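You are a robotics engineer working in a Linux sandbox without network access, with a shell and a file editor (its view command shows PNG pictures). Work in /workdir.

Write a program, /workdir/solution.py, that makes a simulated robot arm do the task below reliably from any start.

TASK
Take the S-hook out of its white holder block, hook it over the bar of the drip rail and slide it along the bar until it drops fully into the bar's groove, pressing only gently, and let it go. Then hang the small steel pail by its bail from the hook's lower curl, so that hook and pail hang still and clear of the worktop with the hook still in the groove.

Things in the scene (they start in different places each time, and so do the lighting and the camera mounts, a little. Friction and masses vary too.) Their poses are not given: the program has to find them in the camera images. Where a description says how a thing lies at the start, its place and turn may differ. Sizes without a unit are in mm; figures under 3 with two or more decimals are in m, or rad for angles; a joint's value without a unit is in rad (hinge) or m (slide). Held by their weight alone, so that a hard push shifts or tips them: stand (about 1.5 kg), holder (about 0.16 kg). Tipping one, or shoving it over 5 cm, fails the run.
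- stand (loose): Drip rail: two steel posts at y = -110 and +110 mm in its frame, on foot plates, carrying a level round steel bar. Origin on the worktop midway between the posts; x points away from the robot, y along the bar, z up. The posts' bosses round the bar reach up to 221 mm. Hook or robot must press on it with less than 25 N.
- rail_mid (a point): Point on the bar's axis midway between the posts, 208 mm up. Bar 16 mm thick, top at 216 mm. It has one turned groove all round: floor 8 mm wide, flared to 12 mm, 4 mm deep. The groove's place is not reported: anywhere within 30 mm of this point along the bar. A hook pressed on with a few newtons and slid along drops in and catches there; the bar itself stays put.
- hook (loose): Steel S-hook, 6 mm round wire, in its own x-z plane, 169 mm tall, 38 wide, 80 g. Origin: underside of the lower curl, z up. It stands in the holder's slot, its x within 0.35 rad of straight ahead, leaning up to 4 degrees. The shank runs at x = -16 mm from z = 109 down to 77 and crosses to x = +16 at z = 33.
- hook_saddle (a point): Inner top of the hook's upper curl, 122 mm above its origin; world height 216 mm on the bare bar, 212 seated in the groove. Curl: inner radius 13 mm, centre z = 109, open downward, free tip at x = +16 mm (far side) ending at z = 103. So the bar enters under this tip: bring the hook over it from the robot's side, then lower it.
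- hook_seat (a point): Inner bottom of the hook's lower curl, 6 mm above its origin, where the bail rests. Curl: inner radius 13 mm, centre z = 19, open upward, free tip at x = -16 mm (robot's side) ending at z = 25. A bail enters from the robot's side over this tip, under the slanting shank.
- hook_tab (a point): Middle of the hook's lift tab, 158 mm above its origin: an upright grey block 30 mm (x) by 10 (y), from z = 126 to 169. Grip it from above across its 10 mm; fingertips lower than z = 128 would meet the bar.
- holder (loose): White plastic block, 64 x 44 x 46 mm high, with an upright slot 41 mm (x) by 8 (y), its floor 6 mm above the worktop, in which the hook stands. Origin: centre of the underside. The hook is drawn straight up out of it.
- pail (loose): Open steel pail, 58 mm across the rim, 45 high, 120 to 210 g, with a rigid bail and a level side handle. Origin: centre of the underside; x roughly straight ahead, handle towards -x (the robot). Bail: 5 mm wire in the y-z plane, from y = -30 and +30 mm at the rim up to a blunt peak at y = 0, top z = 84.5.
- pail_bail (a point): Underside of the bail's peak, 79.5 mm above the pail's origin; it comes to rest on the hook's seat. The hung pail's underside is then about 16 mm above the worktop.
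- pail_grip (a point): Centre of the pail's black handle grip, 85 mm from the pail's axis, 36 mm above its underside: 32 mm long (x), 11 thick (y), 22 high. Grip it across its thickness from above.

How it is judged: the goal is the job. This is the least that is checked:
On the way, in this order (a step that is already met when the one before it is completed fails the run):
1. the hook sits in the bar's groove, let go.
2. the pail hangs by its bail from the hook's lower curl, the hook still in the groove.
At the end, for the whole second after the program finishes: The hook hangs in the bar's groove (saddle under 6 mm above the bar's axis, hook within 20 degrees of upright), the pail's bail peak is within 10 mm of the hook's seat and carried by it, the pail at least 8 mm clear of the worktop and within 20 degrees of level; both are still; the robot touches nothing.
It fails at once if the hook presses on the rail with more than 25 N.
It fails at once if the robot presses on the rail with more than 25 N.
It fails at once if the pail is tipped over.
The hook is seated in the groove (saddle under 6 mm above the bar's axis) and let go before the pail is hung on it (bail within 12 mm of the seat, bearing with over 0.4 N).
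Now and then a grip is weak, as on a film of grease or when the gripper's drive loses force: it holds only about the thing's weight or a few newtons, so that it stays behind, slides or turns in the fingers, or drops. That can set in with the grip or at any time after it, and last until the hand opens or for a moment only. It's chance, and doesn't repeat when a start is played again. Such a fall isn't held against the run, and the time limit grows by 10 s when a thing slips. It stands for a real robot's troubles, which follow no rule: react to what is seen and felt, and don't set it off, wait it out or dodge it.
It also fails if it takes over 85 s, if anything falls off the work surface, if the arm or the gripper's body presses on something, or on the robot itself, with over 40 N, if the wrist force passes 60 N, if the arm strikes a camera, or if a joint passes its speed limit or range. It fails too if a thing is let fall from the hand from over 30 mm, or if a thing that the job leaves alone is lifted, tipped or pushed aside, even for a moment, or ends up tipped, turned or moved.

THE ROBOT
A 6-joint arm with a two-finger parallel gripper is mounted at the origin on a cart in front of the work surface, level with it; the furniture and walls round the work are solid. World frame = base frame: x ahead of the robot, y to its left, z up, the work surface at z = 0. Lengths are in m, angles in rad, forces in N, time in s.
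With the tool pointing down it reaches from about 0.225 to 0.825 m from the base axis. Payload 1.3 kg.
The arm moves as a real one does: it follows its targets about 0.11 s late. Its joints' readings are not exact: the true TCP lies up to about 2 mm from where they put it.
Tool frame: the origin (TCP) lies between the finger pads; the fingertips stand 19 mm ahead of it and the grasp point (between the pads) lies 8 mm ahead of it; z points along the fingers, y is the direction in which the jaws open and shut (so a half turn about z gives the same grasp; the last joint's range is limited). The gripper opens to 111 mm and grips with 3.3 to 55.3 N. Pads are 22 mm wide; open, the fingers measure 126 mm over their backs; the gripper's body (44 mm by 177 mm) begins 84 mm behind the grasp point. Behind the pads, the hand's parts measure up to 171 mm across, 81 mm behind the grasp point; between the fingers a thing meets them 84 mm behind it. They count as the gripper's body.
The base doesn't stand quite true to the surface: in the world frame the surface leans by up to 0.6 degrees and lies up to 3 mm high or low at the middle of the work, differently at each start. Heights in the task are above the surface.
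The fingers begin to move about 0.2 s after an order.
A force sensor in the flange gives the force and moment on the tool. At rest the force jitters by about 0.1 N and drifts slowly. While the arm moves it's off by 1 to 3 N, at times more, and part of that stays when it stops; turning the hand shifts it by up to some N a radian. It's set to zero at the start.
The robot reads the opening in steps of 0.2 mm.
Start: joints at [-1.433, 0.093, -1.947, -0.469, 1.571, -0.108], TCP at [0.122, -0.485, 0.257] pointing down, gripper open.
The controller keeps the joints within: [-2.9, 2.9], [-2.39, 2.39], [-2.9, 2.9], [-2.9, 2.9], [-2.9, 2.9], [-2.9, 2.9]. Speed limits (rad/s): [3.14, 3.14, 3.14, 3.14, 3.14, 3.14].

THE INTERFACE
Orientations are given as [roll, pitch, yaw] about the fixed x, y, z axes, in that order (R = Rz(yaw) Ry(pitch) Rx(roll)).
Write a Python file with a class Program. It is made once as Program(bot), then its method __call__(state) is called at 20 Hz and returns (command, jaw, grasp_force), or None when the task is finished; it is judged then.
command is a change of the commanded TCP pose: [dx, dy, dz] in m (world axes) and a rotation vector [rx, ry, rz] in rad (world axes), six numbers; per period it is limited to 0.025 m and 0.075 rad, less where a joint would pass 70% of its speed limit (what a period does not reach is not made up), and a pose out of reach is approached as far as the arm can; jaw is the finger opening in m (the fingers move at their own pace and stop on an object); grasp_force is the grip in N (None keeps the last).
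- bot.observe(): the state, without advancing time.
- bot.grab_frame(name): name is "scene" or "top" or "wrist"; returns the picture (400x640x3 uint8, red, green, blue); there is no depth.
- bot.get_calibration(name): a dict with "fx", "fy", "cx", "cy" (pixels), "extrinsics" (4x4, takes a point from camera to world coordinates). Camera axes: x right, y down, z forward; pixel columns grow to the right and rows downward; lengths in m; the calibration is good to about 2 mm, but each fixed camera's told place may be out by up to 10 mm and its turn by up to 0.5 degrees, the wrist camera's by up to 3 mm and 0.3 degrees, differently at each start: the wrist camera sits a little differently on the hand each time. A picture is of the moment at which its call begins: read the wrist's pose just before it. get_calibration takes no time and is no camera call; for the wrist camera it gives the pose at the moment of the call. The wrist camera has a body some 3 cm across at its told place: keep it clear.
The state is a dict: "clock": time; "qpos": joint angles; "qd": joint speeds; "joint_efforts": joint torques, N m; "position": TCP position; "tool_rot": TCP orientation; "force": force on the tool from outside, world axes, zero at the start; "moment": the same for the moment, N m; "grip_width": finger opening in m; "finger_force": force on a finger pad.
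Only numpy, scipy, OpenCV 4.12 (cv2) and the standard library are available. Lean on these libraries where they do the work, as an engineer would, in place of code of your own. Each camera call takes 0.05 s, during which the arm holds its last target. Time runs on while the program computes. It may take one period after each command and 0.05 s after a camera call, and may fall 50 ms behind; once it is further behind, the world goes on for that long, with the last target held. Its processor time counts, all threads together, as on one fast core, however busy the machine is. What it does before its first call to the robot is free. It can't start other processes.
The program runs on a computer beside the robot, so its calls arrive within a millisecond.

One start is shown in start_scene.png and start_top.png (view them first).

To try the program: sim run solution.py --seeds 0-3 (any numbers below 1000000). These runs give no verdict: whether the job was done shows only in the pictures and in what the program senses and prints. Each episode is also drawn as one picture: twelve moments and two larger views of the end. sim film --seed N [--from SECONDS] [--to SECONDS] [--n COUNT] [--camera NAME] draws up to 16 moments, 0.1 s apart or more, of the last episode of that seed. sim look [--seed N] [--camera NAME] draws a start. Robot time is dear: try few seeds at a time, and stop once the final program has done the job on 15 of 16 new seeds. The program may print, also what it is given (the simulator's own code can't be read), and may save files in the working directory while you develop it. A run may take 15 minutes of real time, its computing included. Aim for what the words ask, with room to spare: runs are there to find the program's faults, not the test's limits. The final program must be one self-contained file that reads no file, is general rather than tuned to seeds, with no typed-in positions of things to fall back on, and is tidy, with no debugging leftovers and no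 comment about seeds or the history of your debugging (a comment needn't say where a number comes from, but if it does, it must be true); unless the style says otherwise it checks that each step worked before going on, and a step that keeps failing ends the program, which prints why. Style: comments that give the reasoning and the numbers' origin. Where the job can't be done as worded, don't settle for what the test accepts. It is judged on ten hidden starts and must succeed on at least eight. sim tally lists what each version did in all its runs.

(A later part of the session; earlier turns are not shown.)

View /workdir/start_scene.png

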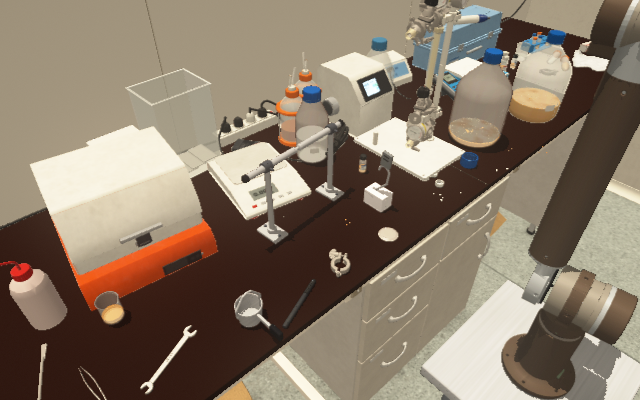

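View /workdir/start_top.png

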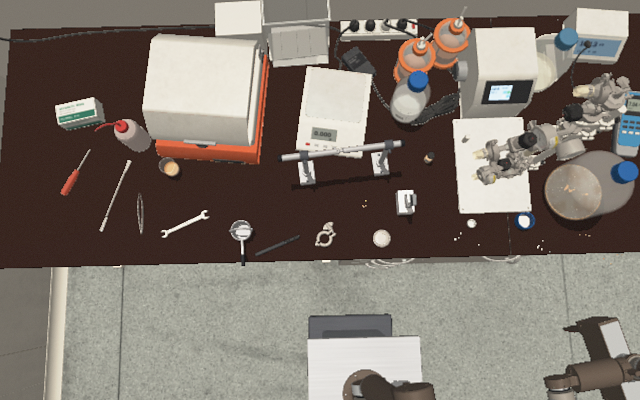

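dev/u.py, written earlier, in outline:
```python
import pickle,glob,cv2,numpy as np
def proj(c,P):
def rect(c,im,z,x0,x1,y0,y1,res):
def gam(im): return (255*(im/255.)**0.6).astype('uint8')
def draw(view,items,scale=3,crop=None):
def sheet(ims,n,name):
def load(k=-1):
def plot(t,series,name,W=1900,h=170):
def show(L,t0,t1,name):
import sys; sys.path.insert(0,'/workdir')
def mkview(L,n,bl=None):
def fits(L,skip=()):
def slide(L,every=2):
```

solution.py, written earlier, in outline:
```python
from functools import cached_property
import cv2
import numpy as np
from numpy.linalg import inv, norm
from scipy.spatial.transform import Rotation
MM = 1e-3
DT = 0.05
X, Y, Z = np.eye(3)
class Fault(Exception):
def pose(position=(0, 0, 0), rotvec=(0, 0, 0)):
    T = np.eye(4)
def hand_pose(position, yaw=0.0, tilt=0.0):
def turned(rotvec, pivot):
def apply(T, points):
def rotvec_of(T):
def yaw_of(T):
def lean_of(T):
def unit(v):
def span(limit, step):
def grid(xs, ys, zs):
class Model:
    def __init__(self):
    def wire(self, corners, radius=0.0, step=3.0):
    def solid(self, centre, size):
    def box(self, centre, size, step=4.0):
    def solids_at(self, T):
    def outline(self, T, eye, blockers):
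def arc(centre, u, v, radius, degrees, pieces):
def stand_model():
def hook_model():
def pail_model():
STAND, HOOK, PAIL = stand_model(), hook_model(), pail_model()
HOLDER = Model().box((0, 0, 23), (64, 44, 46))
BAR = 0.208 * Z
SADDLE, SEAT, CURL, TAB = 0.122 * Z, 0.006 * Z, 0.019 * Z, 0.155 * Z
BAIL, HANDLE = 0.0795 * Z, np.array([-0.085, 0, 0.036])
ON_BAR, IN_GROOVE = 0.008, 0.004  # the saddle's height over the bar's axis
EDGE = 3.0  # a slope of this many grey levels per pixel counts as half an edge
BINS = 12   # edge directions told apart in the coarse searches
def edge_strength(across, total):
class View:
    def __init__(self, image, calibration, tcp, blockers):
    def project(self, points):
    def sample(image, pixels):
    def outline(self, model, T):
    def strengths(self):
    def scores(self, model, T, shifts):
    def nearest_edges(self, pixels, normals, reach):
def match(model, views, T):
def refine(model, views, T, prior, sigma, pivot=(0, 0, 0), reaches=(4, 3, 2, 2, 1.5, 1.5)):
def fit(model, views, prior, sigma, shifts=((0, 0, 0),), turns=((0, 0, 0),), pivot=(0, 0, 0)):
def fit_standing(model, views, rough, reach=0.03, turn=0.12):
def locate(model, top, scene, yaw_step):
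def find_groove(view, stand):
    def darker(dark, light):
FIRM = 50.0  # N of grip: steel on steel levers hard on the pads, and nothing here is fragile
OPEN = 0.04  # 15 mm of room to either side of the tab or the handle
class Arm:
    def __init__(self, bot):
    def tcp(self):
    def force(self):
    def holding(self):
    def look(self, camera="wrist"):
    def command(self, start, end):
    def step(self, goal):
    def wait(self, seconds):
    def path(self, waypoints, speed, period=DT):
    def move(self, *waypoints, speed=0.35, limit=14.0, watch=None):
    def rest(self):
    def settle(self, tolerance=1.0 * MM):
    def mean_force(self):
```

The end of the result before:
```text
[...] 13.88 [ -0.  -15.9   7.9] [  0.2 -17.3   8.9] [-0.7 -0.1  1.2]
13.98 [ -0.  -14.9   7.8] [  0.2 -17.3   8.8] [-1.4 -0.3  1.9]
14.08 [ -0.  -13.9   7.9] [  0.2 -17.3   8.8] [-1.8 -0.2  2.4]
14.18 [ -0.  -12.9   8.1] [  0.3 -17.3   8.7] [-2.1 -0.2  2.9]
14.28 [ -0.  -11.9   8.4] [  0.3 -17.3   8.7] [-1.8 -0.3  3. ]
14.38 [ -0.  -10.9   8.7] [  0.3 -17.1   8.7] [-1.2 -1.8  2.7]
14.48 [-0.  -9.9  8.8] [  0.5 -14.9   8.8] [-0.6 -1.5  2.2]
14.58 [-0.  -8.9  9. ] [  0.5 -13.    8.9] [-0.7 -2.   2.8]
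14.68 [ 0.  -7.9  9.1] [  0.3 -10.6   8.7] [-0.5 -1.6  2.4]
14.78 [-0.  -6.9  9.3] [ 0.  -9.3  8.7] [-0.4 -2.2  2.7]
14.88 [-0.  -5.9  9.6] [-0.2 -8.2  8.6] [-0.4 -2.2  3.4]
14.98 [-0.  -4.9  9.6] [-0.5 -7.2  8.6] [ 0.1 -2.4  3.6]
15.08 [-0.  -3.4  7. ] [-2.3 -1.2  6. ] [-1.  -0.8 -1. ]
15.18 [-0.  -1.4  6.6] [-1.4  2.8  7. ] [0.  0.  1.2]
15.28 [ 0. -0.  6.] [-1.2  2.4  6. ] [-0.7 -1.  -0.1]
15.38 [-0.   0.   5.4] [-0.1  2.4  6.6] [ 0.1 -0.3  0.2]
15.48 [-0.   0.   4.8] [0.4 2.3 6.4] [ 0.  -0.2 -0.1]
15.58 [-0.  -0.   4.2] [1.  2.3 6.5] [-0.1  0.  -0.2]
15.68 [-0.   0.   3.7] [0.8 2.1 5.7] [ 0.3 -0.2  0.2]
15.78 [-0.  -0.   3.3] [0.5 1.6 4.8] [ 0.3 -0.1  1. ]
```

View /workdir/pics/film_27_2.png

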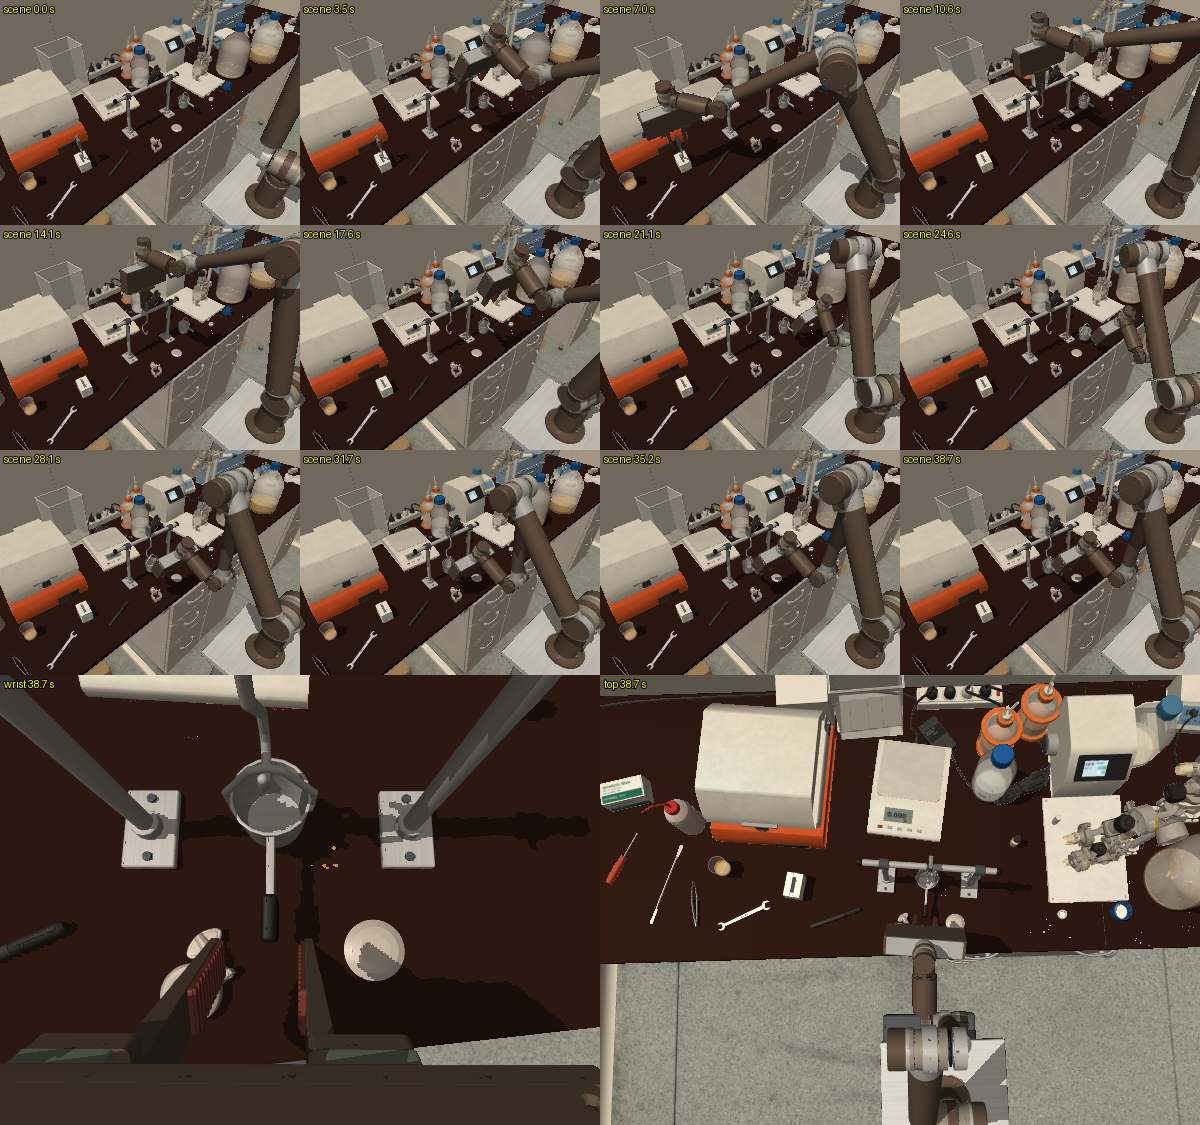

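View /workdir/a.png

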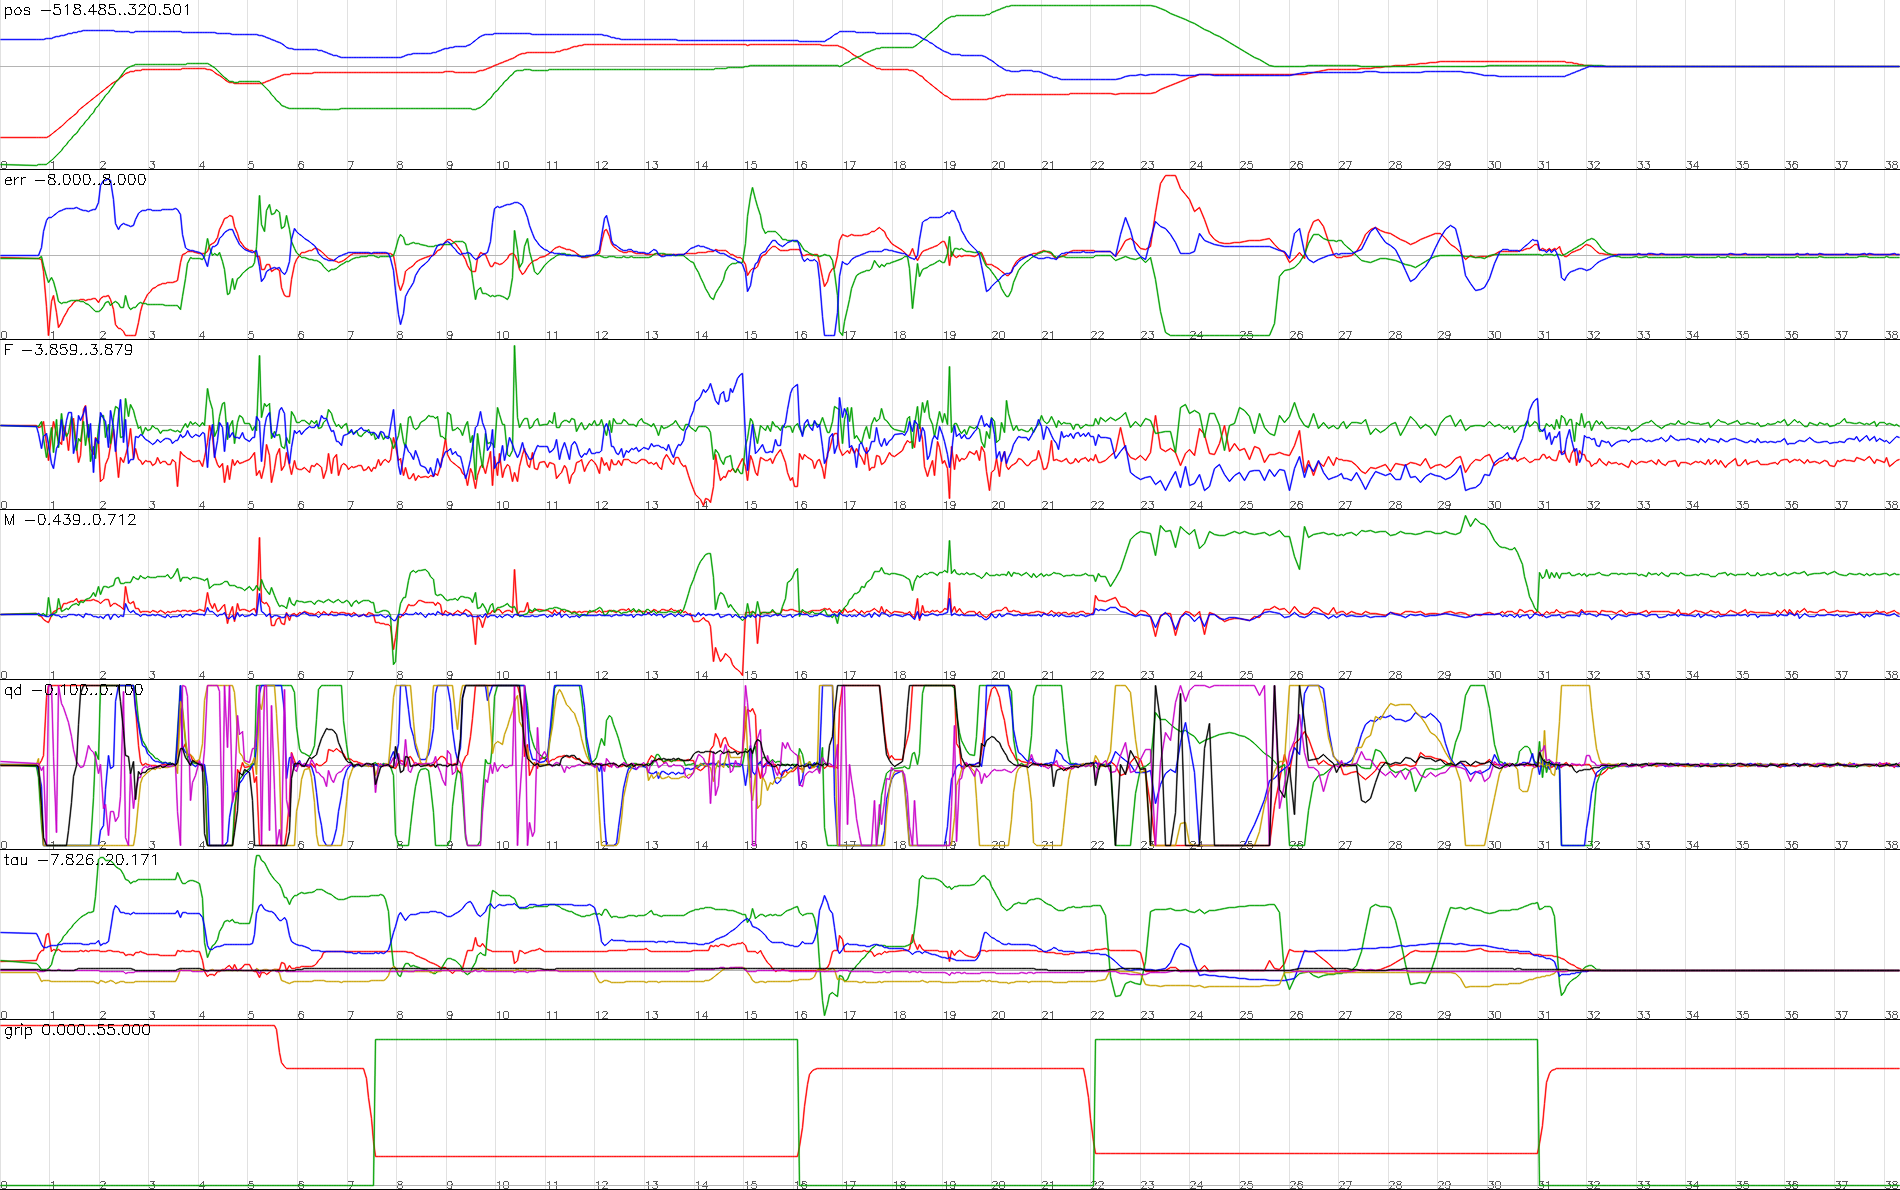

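```bash
cd /workdir/dev; cat >> u.py <<'E'
def overlay(L,sel,name,scale=3,crop=(480,480),n=4):
    import solution as S
    o=[]
    for f in L['fits']:
        if sel(f):
            im=draw(mkview(L,f[3][-1],f[7]),[(getattr(S,f[2]),f[4])],scale,crop).copy();cv2.putText(im,f'{f[0]:.1f} {f[1]} {f[5]:.2f}',(3,16),0,.55,(0,255,255));o.append(im)
    sheet(o,n,name)
E
python3 -c "
from u import *
L=load();overlay(L,lambda f:f[2]=='HOOK','../a.png')
sheet([cv2.resize(gam(mkview(L,k).image)[0:240,190:430,::-1],None,fx=2,fy=2,interpolation=cv2.INTER_CUBIC) for k in (57,63,66,69,72,75,78,81,84,87,88,110)],4,'../b.png')
import solution as S
for s in L['steps']:
  if 27<s[0]['clock']<31.3:
    T=S.pose(s[0]['position'],S.Rotation.from_euler('xyz',s[0]['tool_rot']).as_rotvec());G=S.inv(s[4]);print(round(s[0]['clock'],2),S.apply(G@s[2]@s[5],S.BAIL)*1e3,S.apply(G@T@s[5],S.BAIL)*1e3,s[0]['force'],s[0]['moment']*10)
" | awk 'NR%2'
```

View /workdir/a.png

View /workdir/b.png

```text
27.05 [-41.    2.2 -87.9] [-41.2   3.8 -87.7] [-1.7  0.1 -2.3] [0.1 5.7 0.1]
27.15 [-40.7   2.1 -87.9] [-41.1   3.2 -87.7] [-1.7 -0.2 -2.6] [-0.1  5.8 -0.1]
27.35 [-37.4   2.  -88.7] [-40.6   2.2 -87.5] [-2.   0.1 -2.3] [-0.1  5.7 -0.1]
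27.55 [-32.6   1.8 -89.5] [-37.5   1.6 -86.6] [-2.3  0.3 -3.1] [ 0.1  6.  -0. ]
27.75 [-27.7   1.9 -89.6] [-32.5   1.5 -85.9] [-2.1 -0.2 -2.3] [-0.1  5.9 -0.1]
27.95 [-22.8   1.9 -88.8] [-28.    1.4 -88.1] [-1.9 -0.2 -2.4] [-0.2  6.  -0.1]
28.15 [-18.1   1.9 -87.2] [-23.3   1.2 -88.8] [-1.9  0.1 -2.6] [-0.   5.8  0.1]
28.35 [-13.3   2.  -85.8] [-18.9   0.8 -89.9] [-2.  -0.1 -1.9] [ 0.   5.8 -0.2]
28.55 [ -8.4   2.  -85.7] [-14.3   0.5 -89.3] [-1.9  0.2 -2.5] [ 0.   5.8 -0. ]
28.75 [ -3.4   2.1 -86.3] [ -9.1   1.2 -86.9] [-1.6  0.1 -2.5] [-0.1  6.  -0.1]
28.95 [  0.2   2.1 -86.8] [ -3.9   1.8 -85.1] [-1.9 -0.5 -2.4] [-0.1  5.8 -0. ]
29.15 [  0.8   2.1 -86.9] [  0.3   2.1 -83.6] [-2.   0.4 -2.6] [0.  6.  0.1]
29.35 [  0.7   2.1 -89.4] [  1.2   2.1 -83.8] [-1.6 -0.1 -2.4] [-0.1  5.7 -0.1]
29.55 [  0.7   2.2 -96.9] [  0.4   2.  -89.8] [-2.3 -0.2 -3.1] [-0.1  7.1 -0.1]
29.75 [   0.7    2.3 -104.6] [  0.5   1.9 -96.6] [-1.7 -0.  -3. ] [-0.1  6.9  0. ]
29.95 [   0.6    2.3 -108.6] [   0.5    1.8 -104.2] [-1.5 -0.1 -2.4] [-0.1  6.5  0. ]
30.15 [   0.6    2.3 -108.9] [   0.6    2.3 -108.1] [-2.  -0.1 -1.8] [-0.1  5.3  0. ]
30.3 [   0.6    2.3 -108.9] [   0.9    2.3 -108.2] [-1.7 -0.1 -1.5] [ 0.1  4.8 -0.1]
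30.4 [   0.6    2.3 -108.9] [   0.9    2.3 -108.2] [-1.7 -0.1 -1.3] [ 0.1  4.7 -0.1]
30.5 [   0.6    2.3 -108.9] [   1.     2.3 -108.2] [-1.7 -0.1 -1.6] [ 0.1  4.6 -0. ]
30.6 [   0.6    2.3 -109.7] [   1.     2.3 -108.3] [-1.8 -0.2 -1.2] [-0.   4.5  0. ]
30.7 [   0.6    2.3 -110.5] [   1.     2.3 -108.5] [-1.6  0.  -0.6] [0.2 3.6 0. ]
30.8 [   0.6    2.3 -110.9] [   1.1    2.3 -108.7] [-1.7  0.2  0.2] [0.1 1.9 0. ]
30.9 [   0.6    2.3 -110.9] [   1.3    2.3 -108.9] [-1.8  0.   1. ] [ 0.2  0.8 -0.1]
31.0 [   0.6    2.3 -110.9] [   1.5    2.4 -109. ] [-1.6  0.1  1.3] [0.1 0.2 0. ]
31.1 [   0.6    2.3 -110.9] [   1.2    2.3 -110.2] [-1.4 -0.3 -0.3] [-0.2  2.6  0. ]
31.2 [   0.6    2.3 -110.9] [   1.     2.3 -110.4] [-1.6  0.1 -0.7] [ 0.1  3.2 -0.2]
```

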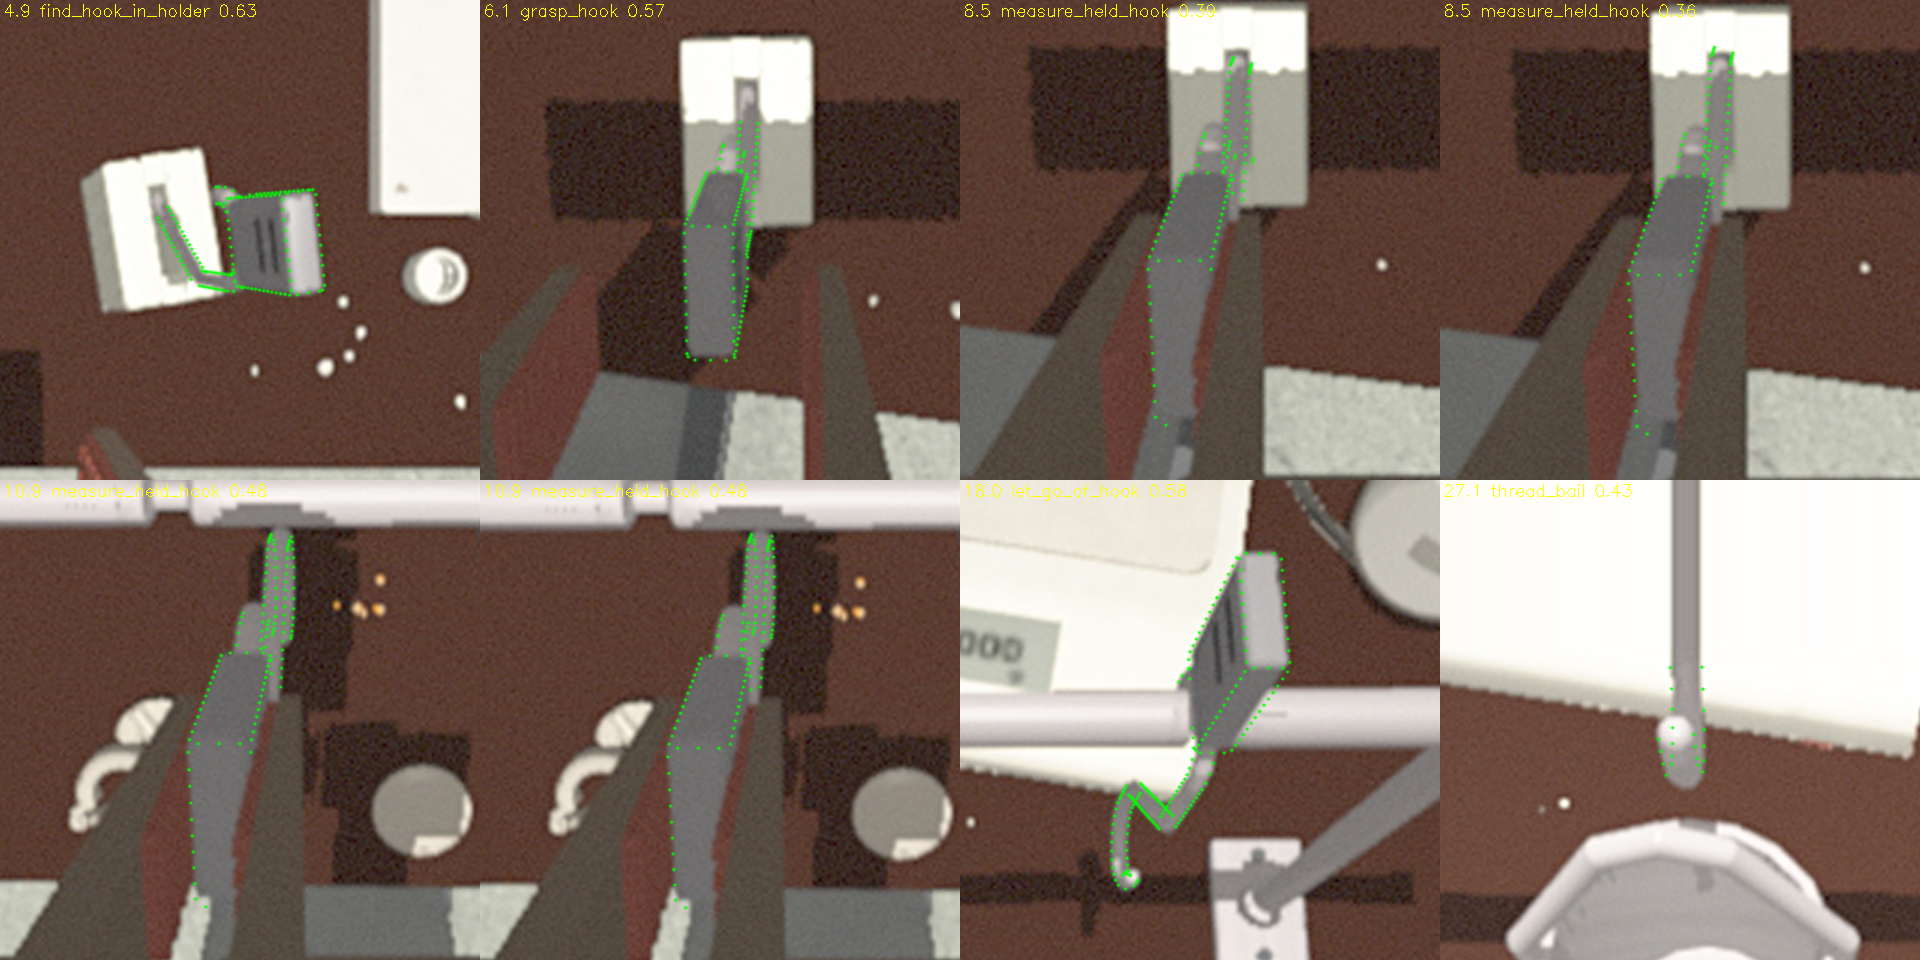

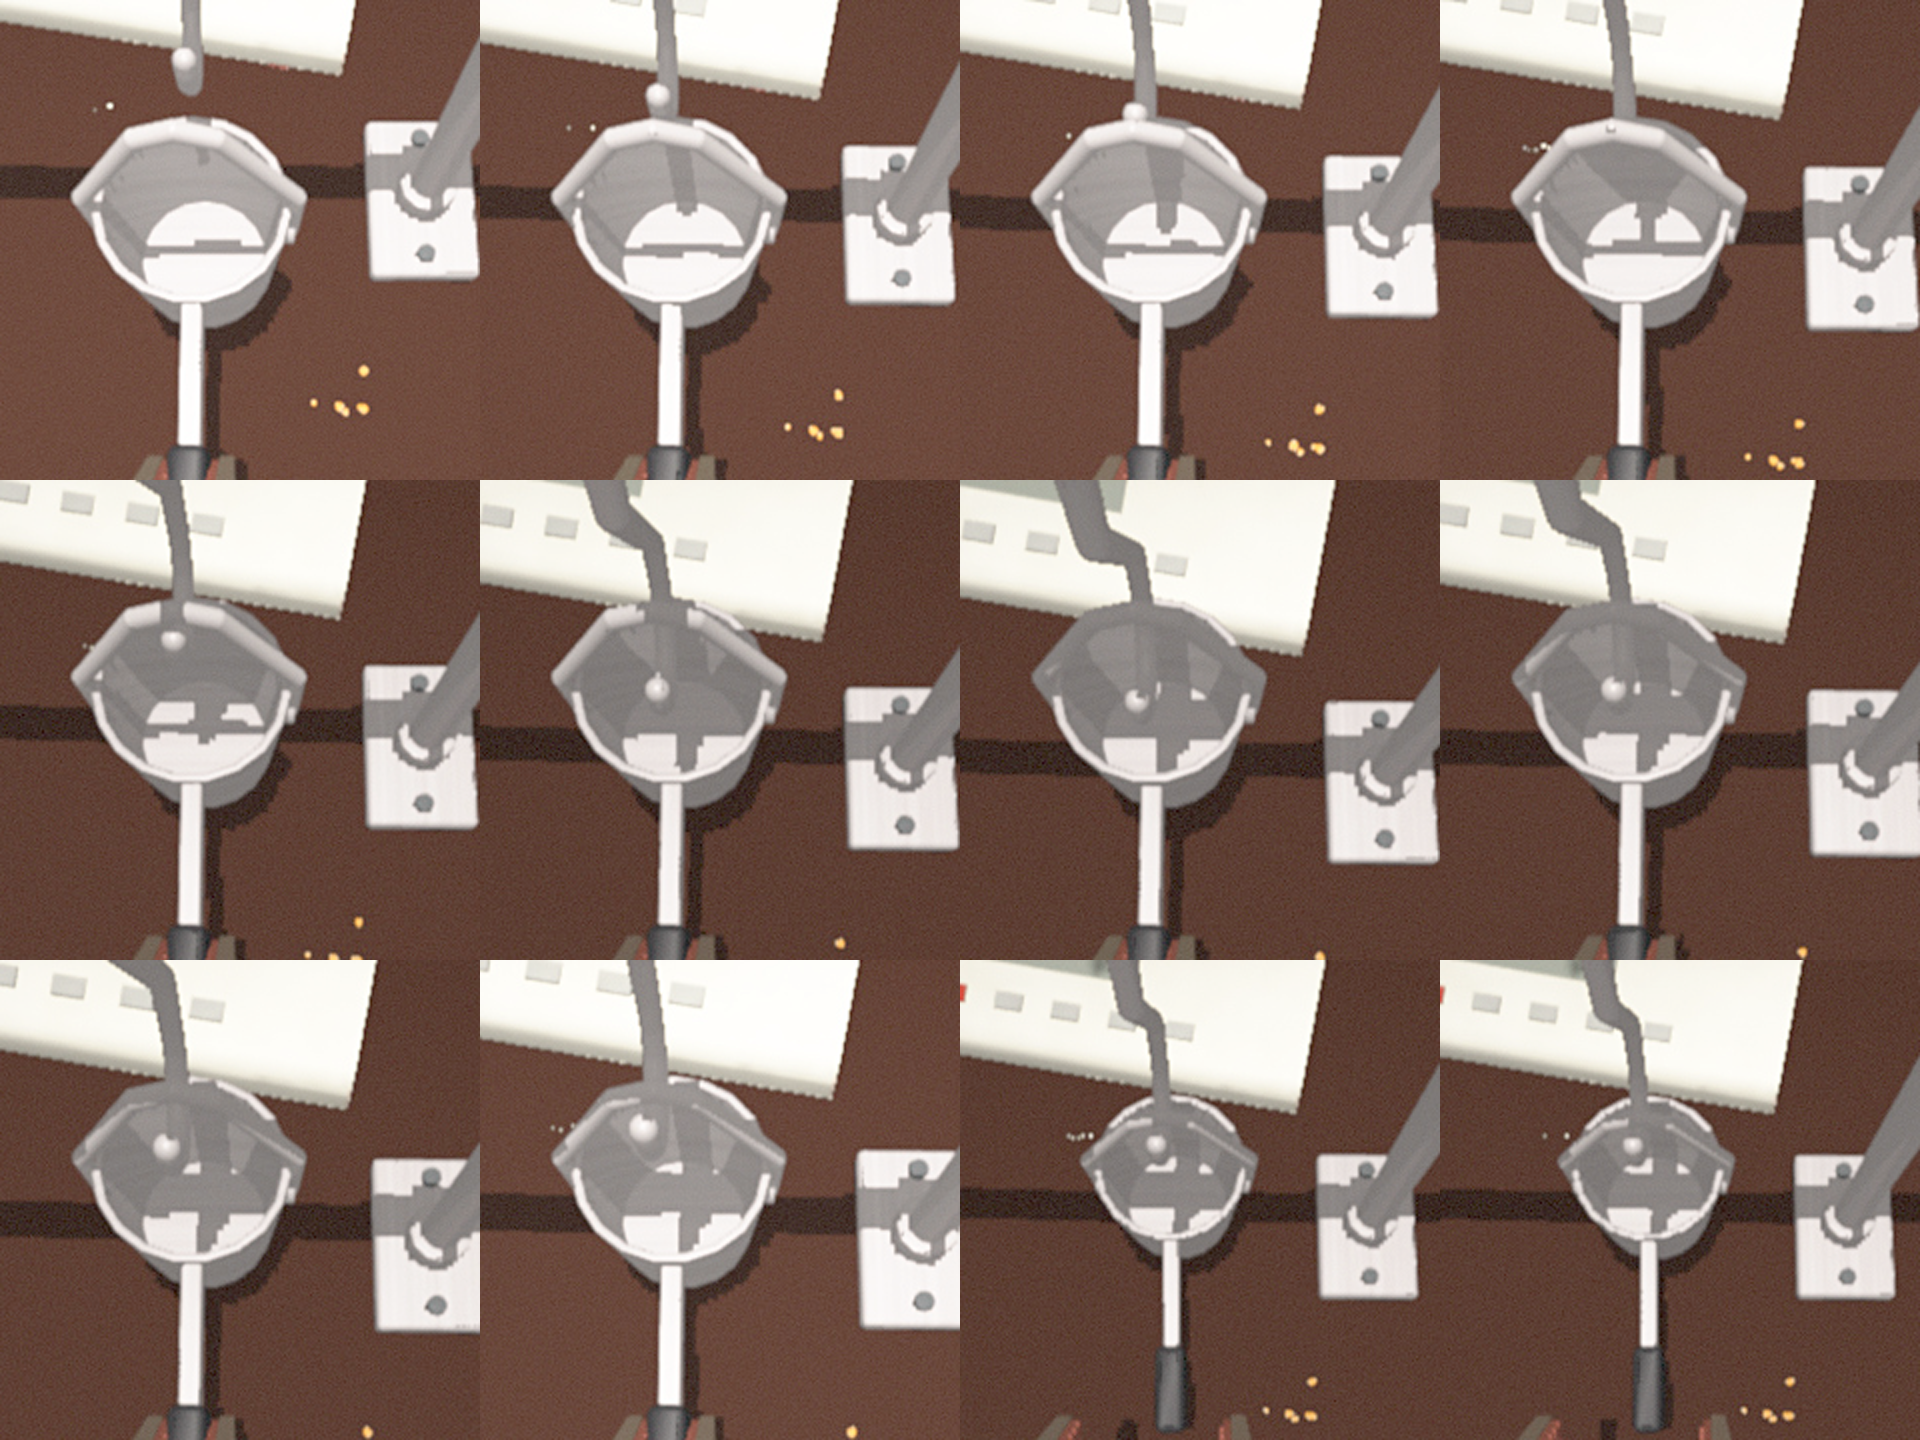

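```bash
cd /workdir/dev; cat > tb.py <<'E'
from u import *
from solution import *
import solution as S
from scipy.optimize import least_squares
L=load(sys.argv[1] if len(sys.argv)>1 else -1)
T0=[f for f in L['fits'] if f[2]=='STAND'][-2][4]
pr=lambda T:np.r_[T[:3,3]*1e3,np.degrees(rotvec_of(T))]
ids=[2,3,4,6,7,8,9,40,57,75,88,110]
V=[mkview(L,n) for n in ids]
for n,v in zip(ids,V):
    T,q=refine(STAND,[v],T0,T0,(.01,.01,.01,.0001,.0001,.01),BAR/2,(6,5,4,3,2,2,1.5));print(n,round(L['views'][n][0],1),len(v.outline(STAND,T)[0]),round(q,2),pr(inv(T0)@T),v.eye*1e3)
sheet([draw(v,[(STAND,T0)],1.5) for v in (V[0],V[3],V[4],V[8],V[9],V[11])],2,'../a.png')
# bundle
E0=[np.array(L['views'][n][3]['extrinsics']) for n in ids]
def setp(p,use):
    p=p*use
    for v,E in zip(V,E0):
        C=E@pose(p[6:9],p[9:12]);v.axes,v.eye=C[:3,:3],C[:3,3];v.focal=304.636*(1+p[12])*np.ones(2)
    return T0@pose(p[:3],p[3:6])
def pj(v,P,k):
    u=(v.project(P)-v.centre)/304.6;return v.centre+304.6*u*(1+k*(u*u).sum(-1,keepdims=True))
for use in ([1]*6+[0]*8,[1]*12+[0,0],[1]*13+[0],[1]*14):
  p=np.zeros(14);use=np.array(use)
  for reach in (4,3,2,2):
    T=setp(p,use);obs=[]
    for v in V:
        P,px,nn=v.outline(STAND,T);px=pj(v,P,p[13]*use[13]);g,w=v.nearest_edges(px,nn,reach);obs.append((apply(inv(T),P),px+g[:,None]*nn,nn,np.sqrt(w)))
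    def res(p):
        T=setp(p,use);return np.r_[np.concatenate([((pj(v,apply(T,P),p[13]*use[13])-t)*nn).sum(1)*w for v,(P,t,nn,w) in zip(V,obs)]),p/np.r_[[.1]*6,[.003]*3,[.005]*3,.1,.1]]
    r=least_squares(res,p,loss='cauchy',f_scale=.7,x_scale=1e-3);p=r.x
  print(round(r.cost),p[:3]*1e3,np.degrees(p[3:6]),p[6:9]*1e3,np.degrees(p[9:12])*10,p[12:]*100)
E
python3 tb.py
```

View /workdir/a.png

```text
2 3.9 203 0.78 [-0.6  0.4  1.8 -0.  -0.  -0. ] [495.1  30.2 454.6]
3 4.9 146 0.74 [-0.4  0.1  3.2 -0.  -0.  -0. ] [439.7 -64.7 441.6]
4 6.1 77 0.74 [ 1.5  1.1  2.3  0.  -0.  -0. ] [ 521.6 -198.5  355.4]
6 10.9 182 0.72 [ 0.4  0.6  2.1 -0.  -0.  -0.1] [643.   -2.6 428.5]
7 18.0 204 0.77 [-0.6 -0.4  0.9  0.  -0.   0. ] [483.1 113.4 451.4]
8 19.6 71 0.81 [-0.1 -1.8  0.3 -0.   0.   0.1] [326.3 280.6 335.8]
9 20.6 19 0.56 [-1.3 -0.8  2.4  0.   0.  -0. ] [356.4 336.9 253.7]
40 25.2 110 0.7 [ 0.5 -0.8  2.2 -0.  -0.   0. ] [458.7  79.8 231.4]
57 27.1 124 0.68 [ 0.4 -0.8  2.5 -0.  -0.   0.1] [486.6  19.7 247.6]
75 28.9 133 0.68 [ 0.5 -0.6  2.5 -0.  -0.   0.1] [524.   17.9 250.3]
88 32.3 140 0.69 [ 0.  -0.6  2.5  0.  -0.   0. ] [503.5  18.7 278.5]
110 36.7 140 0.69 [ 0.1 -0.5  2.6  0.  -0.   0. ] [503.3  17.8 279.1]
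250 [ 0.4 -0.4  1.9] [-0.  -0.2  0. ] [0. 0. 0.] [0. 0. 0.] [0. 0.]
190 [ 1.6  0.7 -0. ] [-0.2 -0.4  0.1] [-2.4  0.2  3.1] [ 2.5  2.4 -0.6] [0. 0.]
191 [ 0.2  1.4 -0.2] [-0.2 -0.4  0.1] [-3.2  1.6  2. ] [ 2.6  2.6 -0.6] [0.4 0. ]
182 [-1.8  1.7 -0.3] [-0.2 -0.4  0.1] [-3.8  3.7  1.9] [ 2.8  2.8 -0.8] [0.1 0.4]
```

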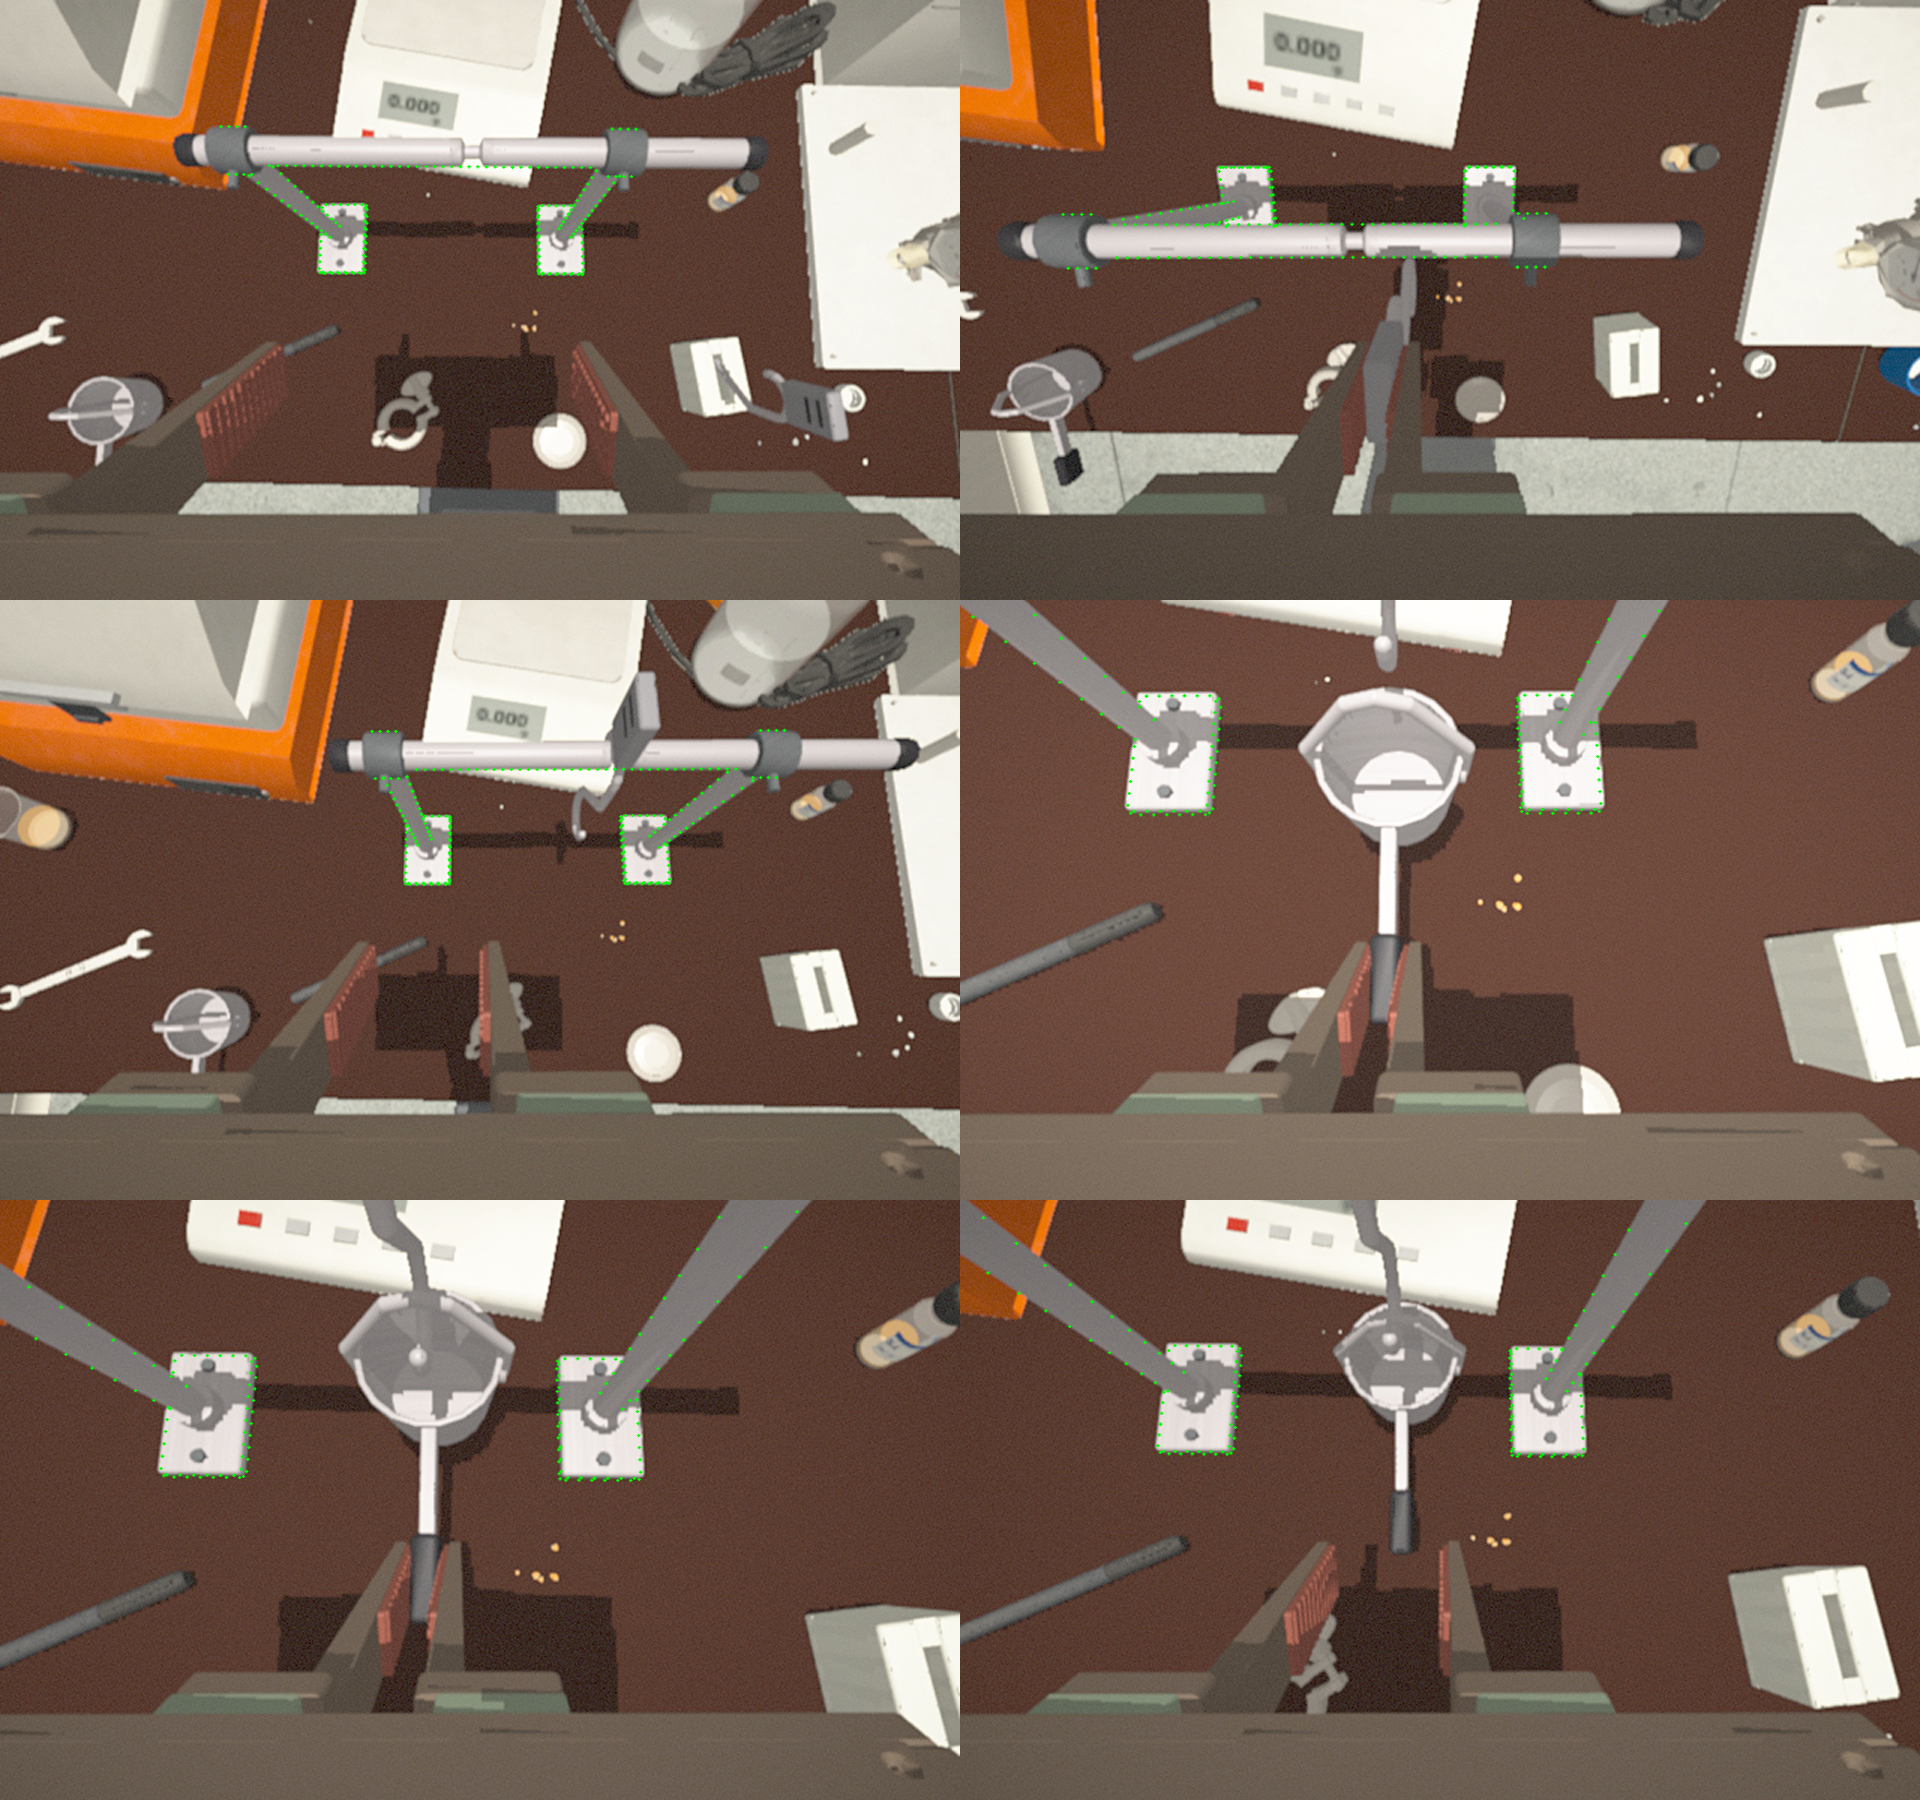

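```bash
cd /workdir/dev; cat > kin.py <<'E'
from u import *
from solution import *
from scipy.optimize import least_squares
L=load();st=[s[0] for s in L['steps']][::8]
Q=np.array([s['qpos'] for s in st]);Ts=[pose(s['position'],Rotation.from_euler('xyz',s['tool_rot']).as_rotvec()) for s in st]
def fk(q,p,sg):
    return pose((0,0,p[0]),q[0]*Z)@pose((p[1],p[2],0),sg[0]*q[1]*Y)@pose((p[3],0,p[4]),sg[1]*q[2]*Y)@pose((p[5],0,p[6]),sg[2]*q[3]*Y)@pose((p[7],0,p[8]),p[9]*Y)@pose(rotvec=sg[3]*q[4]*Z)@pose(p[10:13],p[13:16])@pose(rotvec=sg[4]*q[5]*Z)@pose((0,0,p[16]),p[17]*Z)
def err(A,B): return np.r_[A[:3,3]-B[:3,3],.3*rotvec_of(A@inv(B))]
if __name__=='__main__':
  import itertools
  best=[]
  for sg in [(1,-1,1,a,b) for a in (1,-1) for b in (1,-1)]+[(1,-1,-1,a,b) for a in (1,-1) for b in (1,-1)]:
    for k in range(3):
        p0=np.r_[.15,0,0,0,.4,0,.4,0,.1,0,0,0,0,np.random.randn(3),.2,0]
        r=least_squares(lambda p:np.concatenate([err(fk(q,p,sg),T) for q,T in zip(Q[::4],Ts[::4])]+[1e-4*p]),p0,max_nfev=40);best.append((r.cost,sg,r.x))
        if r.cost<1e-6:break
    if r.cost<1e-6:break
  c,sg,p=min(best,key=lambda b:b[0]);np.set_printoptions(precision=3);print(c,sg,p);pickle.dump((p,sg),open('fk.pkl','wb'))
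  for tilt in (.44,.58):
   for x,y,yaw in ((.44,.35,0),(.46,-.19,0),(.47,-.08,0),(.47,-.08,.35),(.47,-.08,-.35),(.5,-.08,0),(.485,.05,0)):
    for dz,dx in ((0,0),(.045,0),(.17-.04,-.035)):
     T=pose((x+dx,y,dz),yaw*Z)@hand_pose(HANDLE,tilt=tilt)@pose(-.008*Z)
     r=least_squares(lambda q:err(fk(q,p,sg),T),[0,.5,-2.5,-2,1.57,0]);print(tilt,x,y,yaw,dz,r.x,round(r.cost,6))
E
python3 kin.py
```

```text
1.9561063626556176e-08 (1, -1, 1, 1, 1) [ 0.206  0.     0.054  0.     0.411 -0.     0.337 -0.     0.079  0.     0.    -0.102  0.079  1.459 -0.689  0.689  0.102  0.689]
0.44 0.44 0.35 0 0 [ 0.801  0.714 -2.38  -1.84   1.26   0.751] 0.0
0.44 0.44 0.35 0 0.045 [ 0.801  0.556 -2.382 -1.684  1.26   0.751] 0.0
0.44 0.44 0.35 0 0.13 [ 0.862  0.237 -2.386 -1.349  1.242  0.812] 0.0
0.44 0.46 -0.19 0 0 [-0.747  0.775 -2.665 -2.202  1.864 -0.697] 0.0
0.44 0.46 -0.19 0 0.045 [-0.747  0.539 -2.669 -1.97   1.864 -0.697] 0.0
0.44 0.46 -0.19 0 0.13 [-0.823  0.039 -2.668 -1.446  1.888 -0.773] 0.0
0.44 0.47 -0.08 0 0 [-0.442  0.909 -2.758 -2.498  1.754 -0.405] 0.0
0.44 0.47 -0.08 0 0.045 [-0.442  0.632 -2.773 -2.237  1.754 -0.405] 0.0
0.44 0.47 -0.08 0 0.13 [-0.498  0.021 -2.785 -1.627  1.776 -0.458] 0.0
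0.44 0.47 -0.08 0.35 0 [-0.592  0.741 -2.696 -2.136  1.922 -0.893] 0.0
0.44 0.47 -0.08 0.35 0.045 [-0.592  0.49  -2.694 -1.883  1.922 -0.893] 0.0
0.44 0.47 -0.08 0.35 0.13 [-0.656 -0.036 -2.68  -1.32   1.939 -0.96 ] 0.0
0.44 0.47 -0.08 -0.35 0 [-0.241  0.928 -2.745 -2.54   1.525  0.098] 0.0
0.44 0.47 -0.08 -0.35 0.045 [-0.241  0.66  -2.764 -2.291  1.525  0.098] 0.0
0.44 0.47 -0.08 -0.35 0.13 [-0.273  0.071 -2.791 -1.73   1.538  0.07 ] 0.0
0.44 0.5 -0.08 0 0 [-0.403  0.838 -2.669 -2.345  1.739 -0.368] 0.0
0.44 0.5 -0.08 0 0.045 [-0.403  0.601 -2.682 -2.121  1.739 -0.368] 0.0
0.44 0.5 -0.08 0 0.13 [-0.45   0.091 -2.711 -1.633  1.757 -0.412] 0.0
0.44 0.485 0.05 0 0 [-0.012  0.905 -2.722 -2.496  1.576 -0.011] 0.0
0.44 0.485 0.05 0 0.045 [-0.012  0.648 -2.74  -2.257  1.576 -0.011] 0.0
0.44 0.485 0.05 0 0.13 [-0.014  0.088 -2.77  -1.727  1.577 -0.012] 0.0
0.58 0.44 0.35 0 0 [ 0.846  0.816 -2.397 -2.052  1.148  0.757] 0.0
0.58 0.44 0.35 0 0.045 [ 0.846  0.652 -2.413 -1.904  1.148  0.757] 0.0
0.58 0.44 0.35 0 0.13 [ 0.911  0.311 -2.439 -1.561  1.123  0.823] 0.0
0.58 0.46 -0.19 0 0 [-0.802  0.952 -2.691 -2.5    1.976 -0.713] 0.0
0.58 0.46 -0.19 0 0.045 [-0.802  0.712 -2.718 -2.287  1.976 -0.713] 0.0
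0.58 0.46 -0.19 0 0.13 [-0.889  0.155 -2.751 -1.727  2.01  -0.801] 0.0
0.58 0.47 -0.08 0 0 [-0.483  1.145 -2.771 -2.871  1.828 -0.413] 0.0
0.58 0.47 -0.08 0 0.045 [-0.483  0.891 -2.818 -2.664  1.828 -0.413] 0.0
0.58 0.47 -0.08 0 0.13 [-0.55   0.247 -2.888 -2.073  1.861 -0.474] 0.0
0.58 0.47 -0.08 0.35 0 [-0.658  0.907 -2.727 -2.399  2.053 -0.925] 0.0
0.58 0.47 -0.08 0.35 0.045 [-0.658  0.647 -2.745 -2.158  2.053 -0.925] 0.0
0.58 0.47 -0.08 0.35 0.13 [-0.734  0.048 -2.757 -1.533  2.076 -1.006] 0.0
0.58 0.47 -0.08 -0.35 0 [-0.231  1.154 -2.748 -2.908  1.506  0.1  ] 0.0
0.58 0.47 -0.08 -0.35 0.045 [-0.231  0.914 -2.798 -2.718  1.506  0.1  ] 0.0
0.58 0.47 -0.08 -0.35 0.13 [-0.264  0.336 -2.889 -2.232  1.524  0.072] 0.0
0.58 0.5 -0.08 0 0 [-0.437  1.036 -2.686 -2.687  1.805 -0.372] 0.0
0.58 0.5 -0.08 0 0.045 [-0.437  0.806 -2.725 -2.496  1.805 -0.372] 0.0
0.58 0.5 -0.08 0 0.13 [-0.491  0.273 -2.802 -2.028  1.832 -0.421] 0.0
0.58 0.485 0.05 0 0 [-0.013  1.126 -2.727 -2.862  1.578 -0.011] 0.0
0.58 0.485 0.05 0 0.045 [-0.013  0.89  -2.775 -2.675  1.578 -0.011] 0.0
0.58 0.485 0.05 0 0.13 [-0.015  0.332 -2.865 -2.206  1.579 -0.012] 0.0
```

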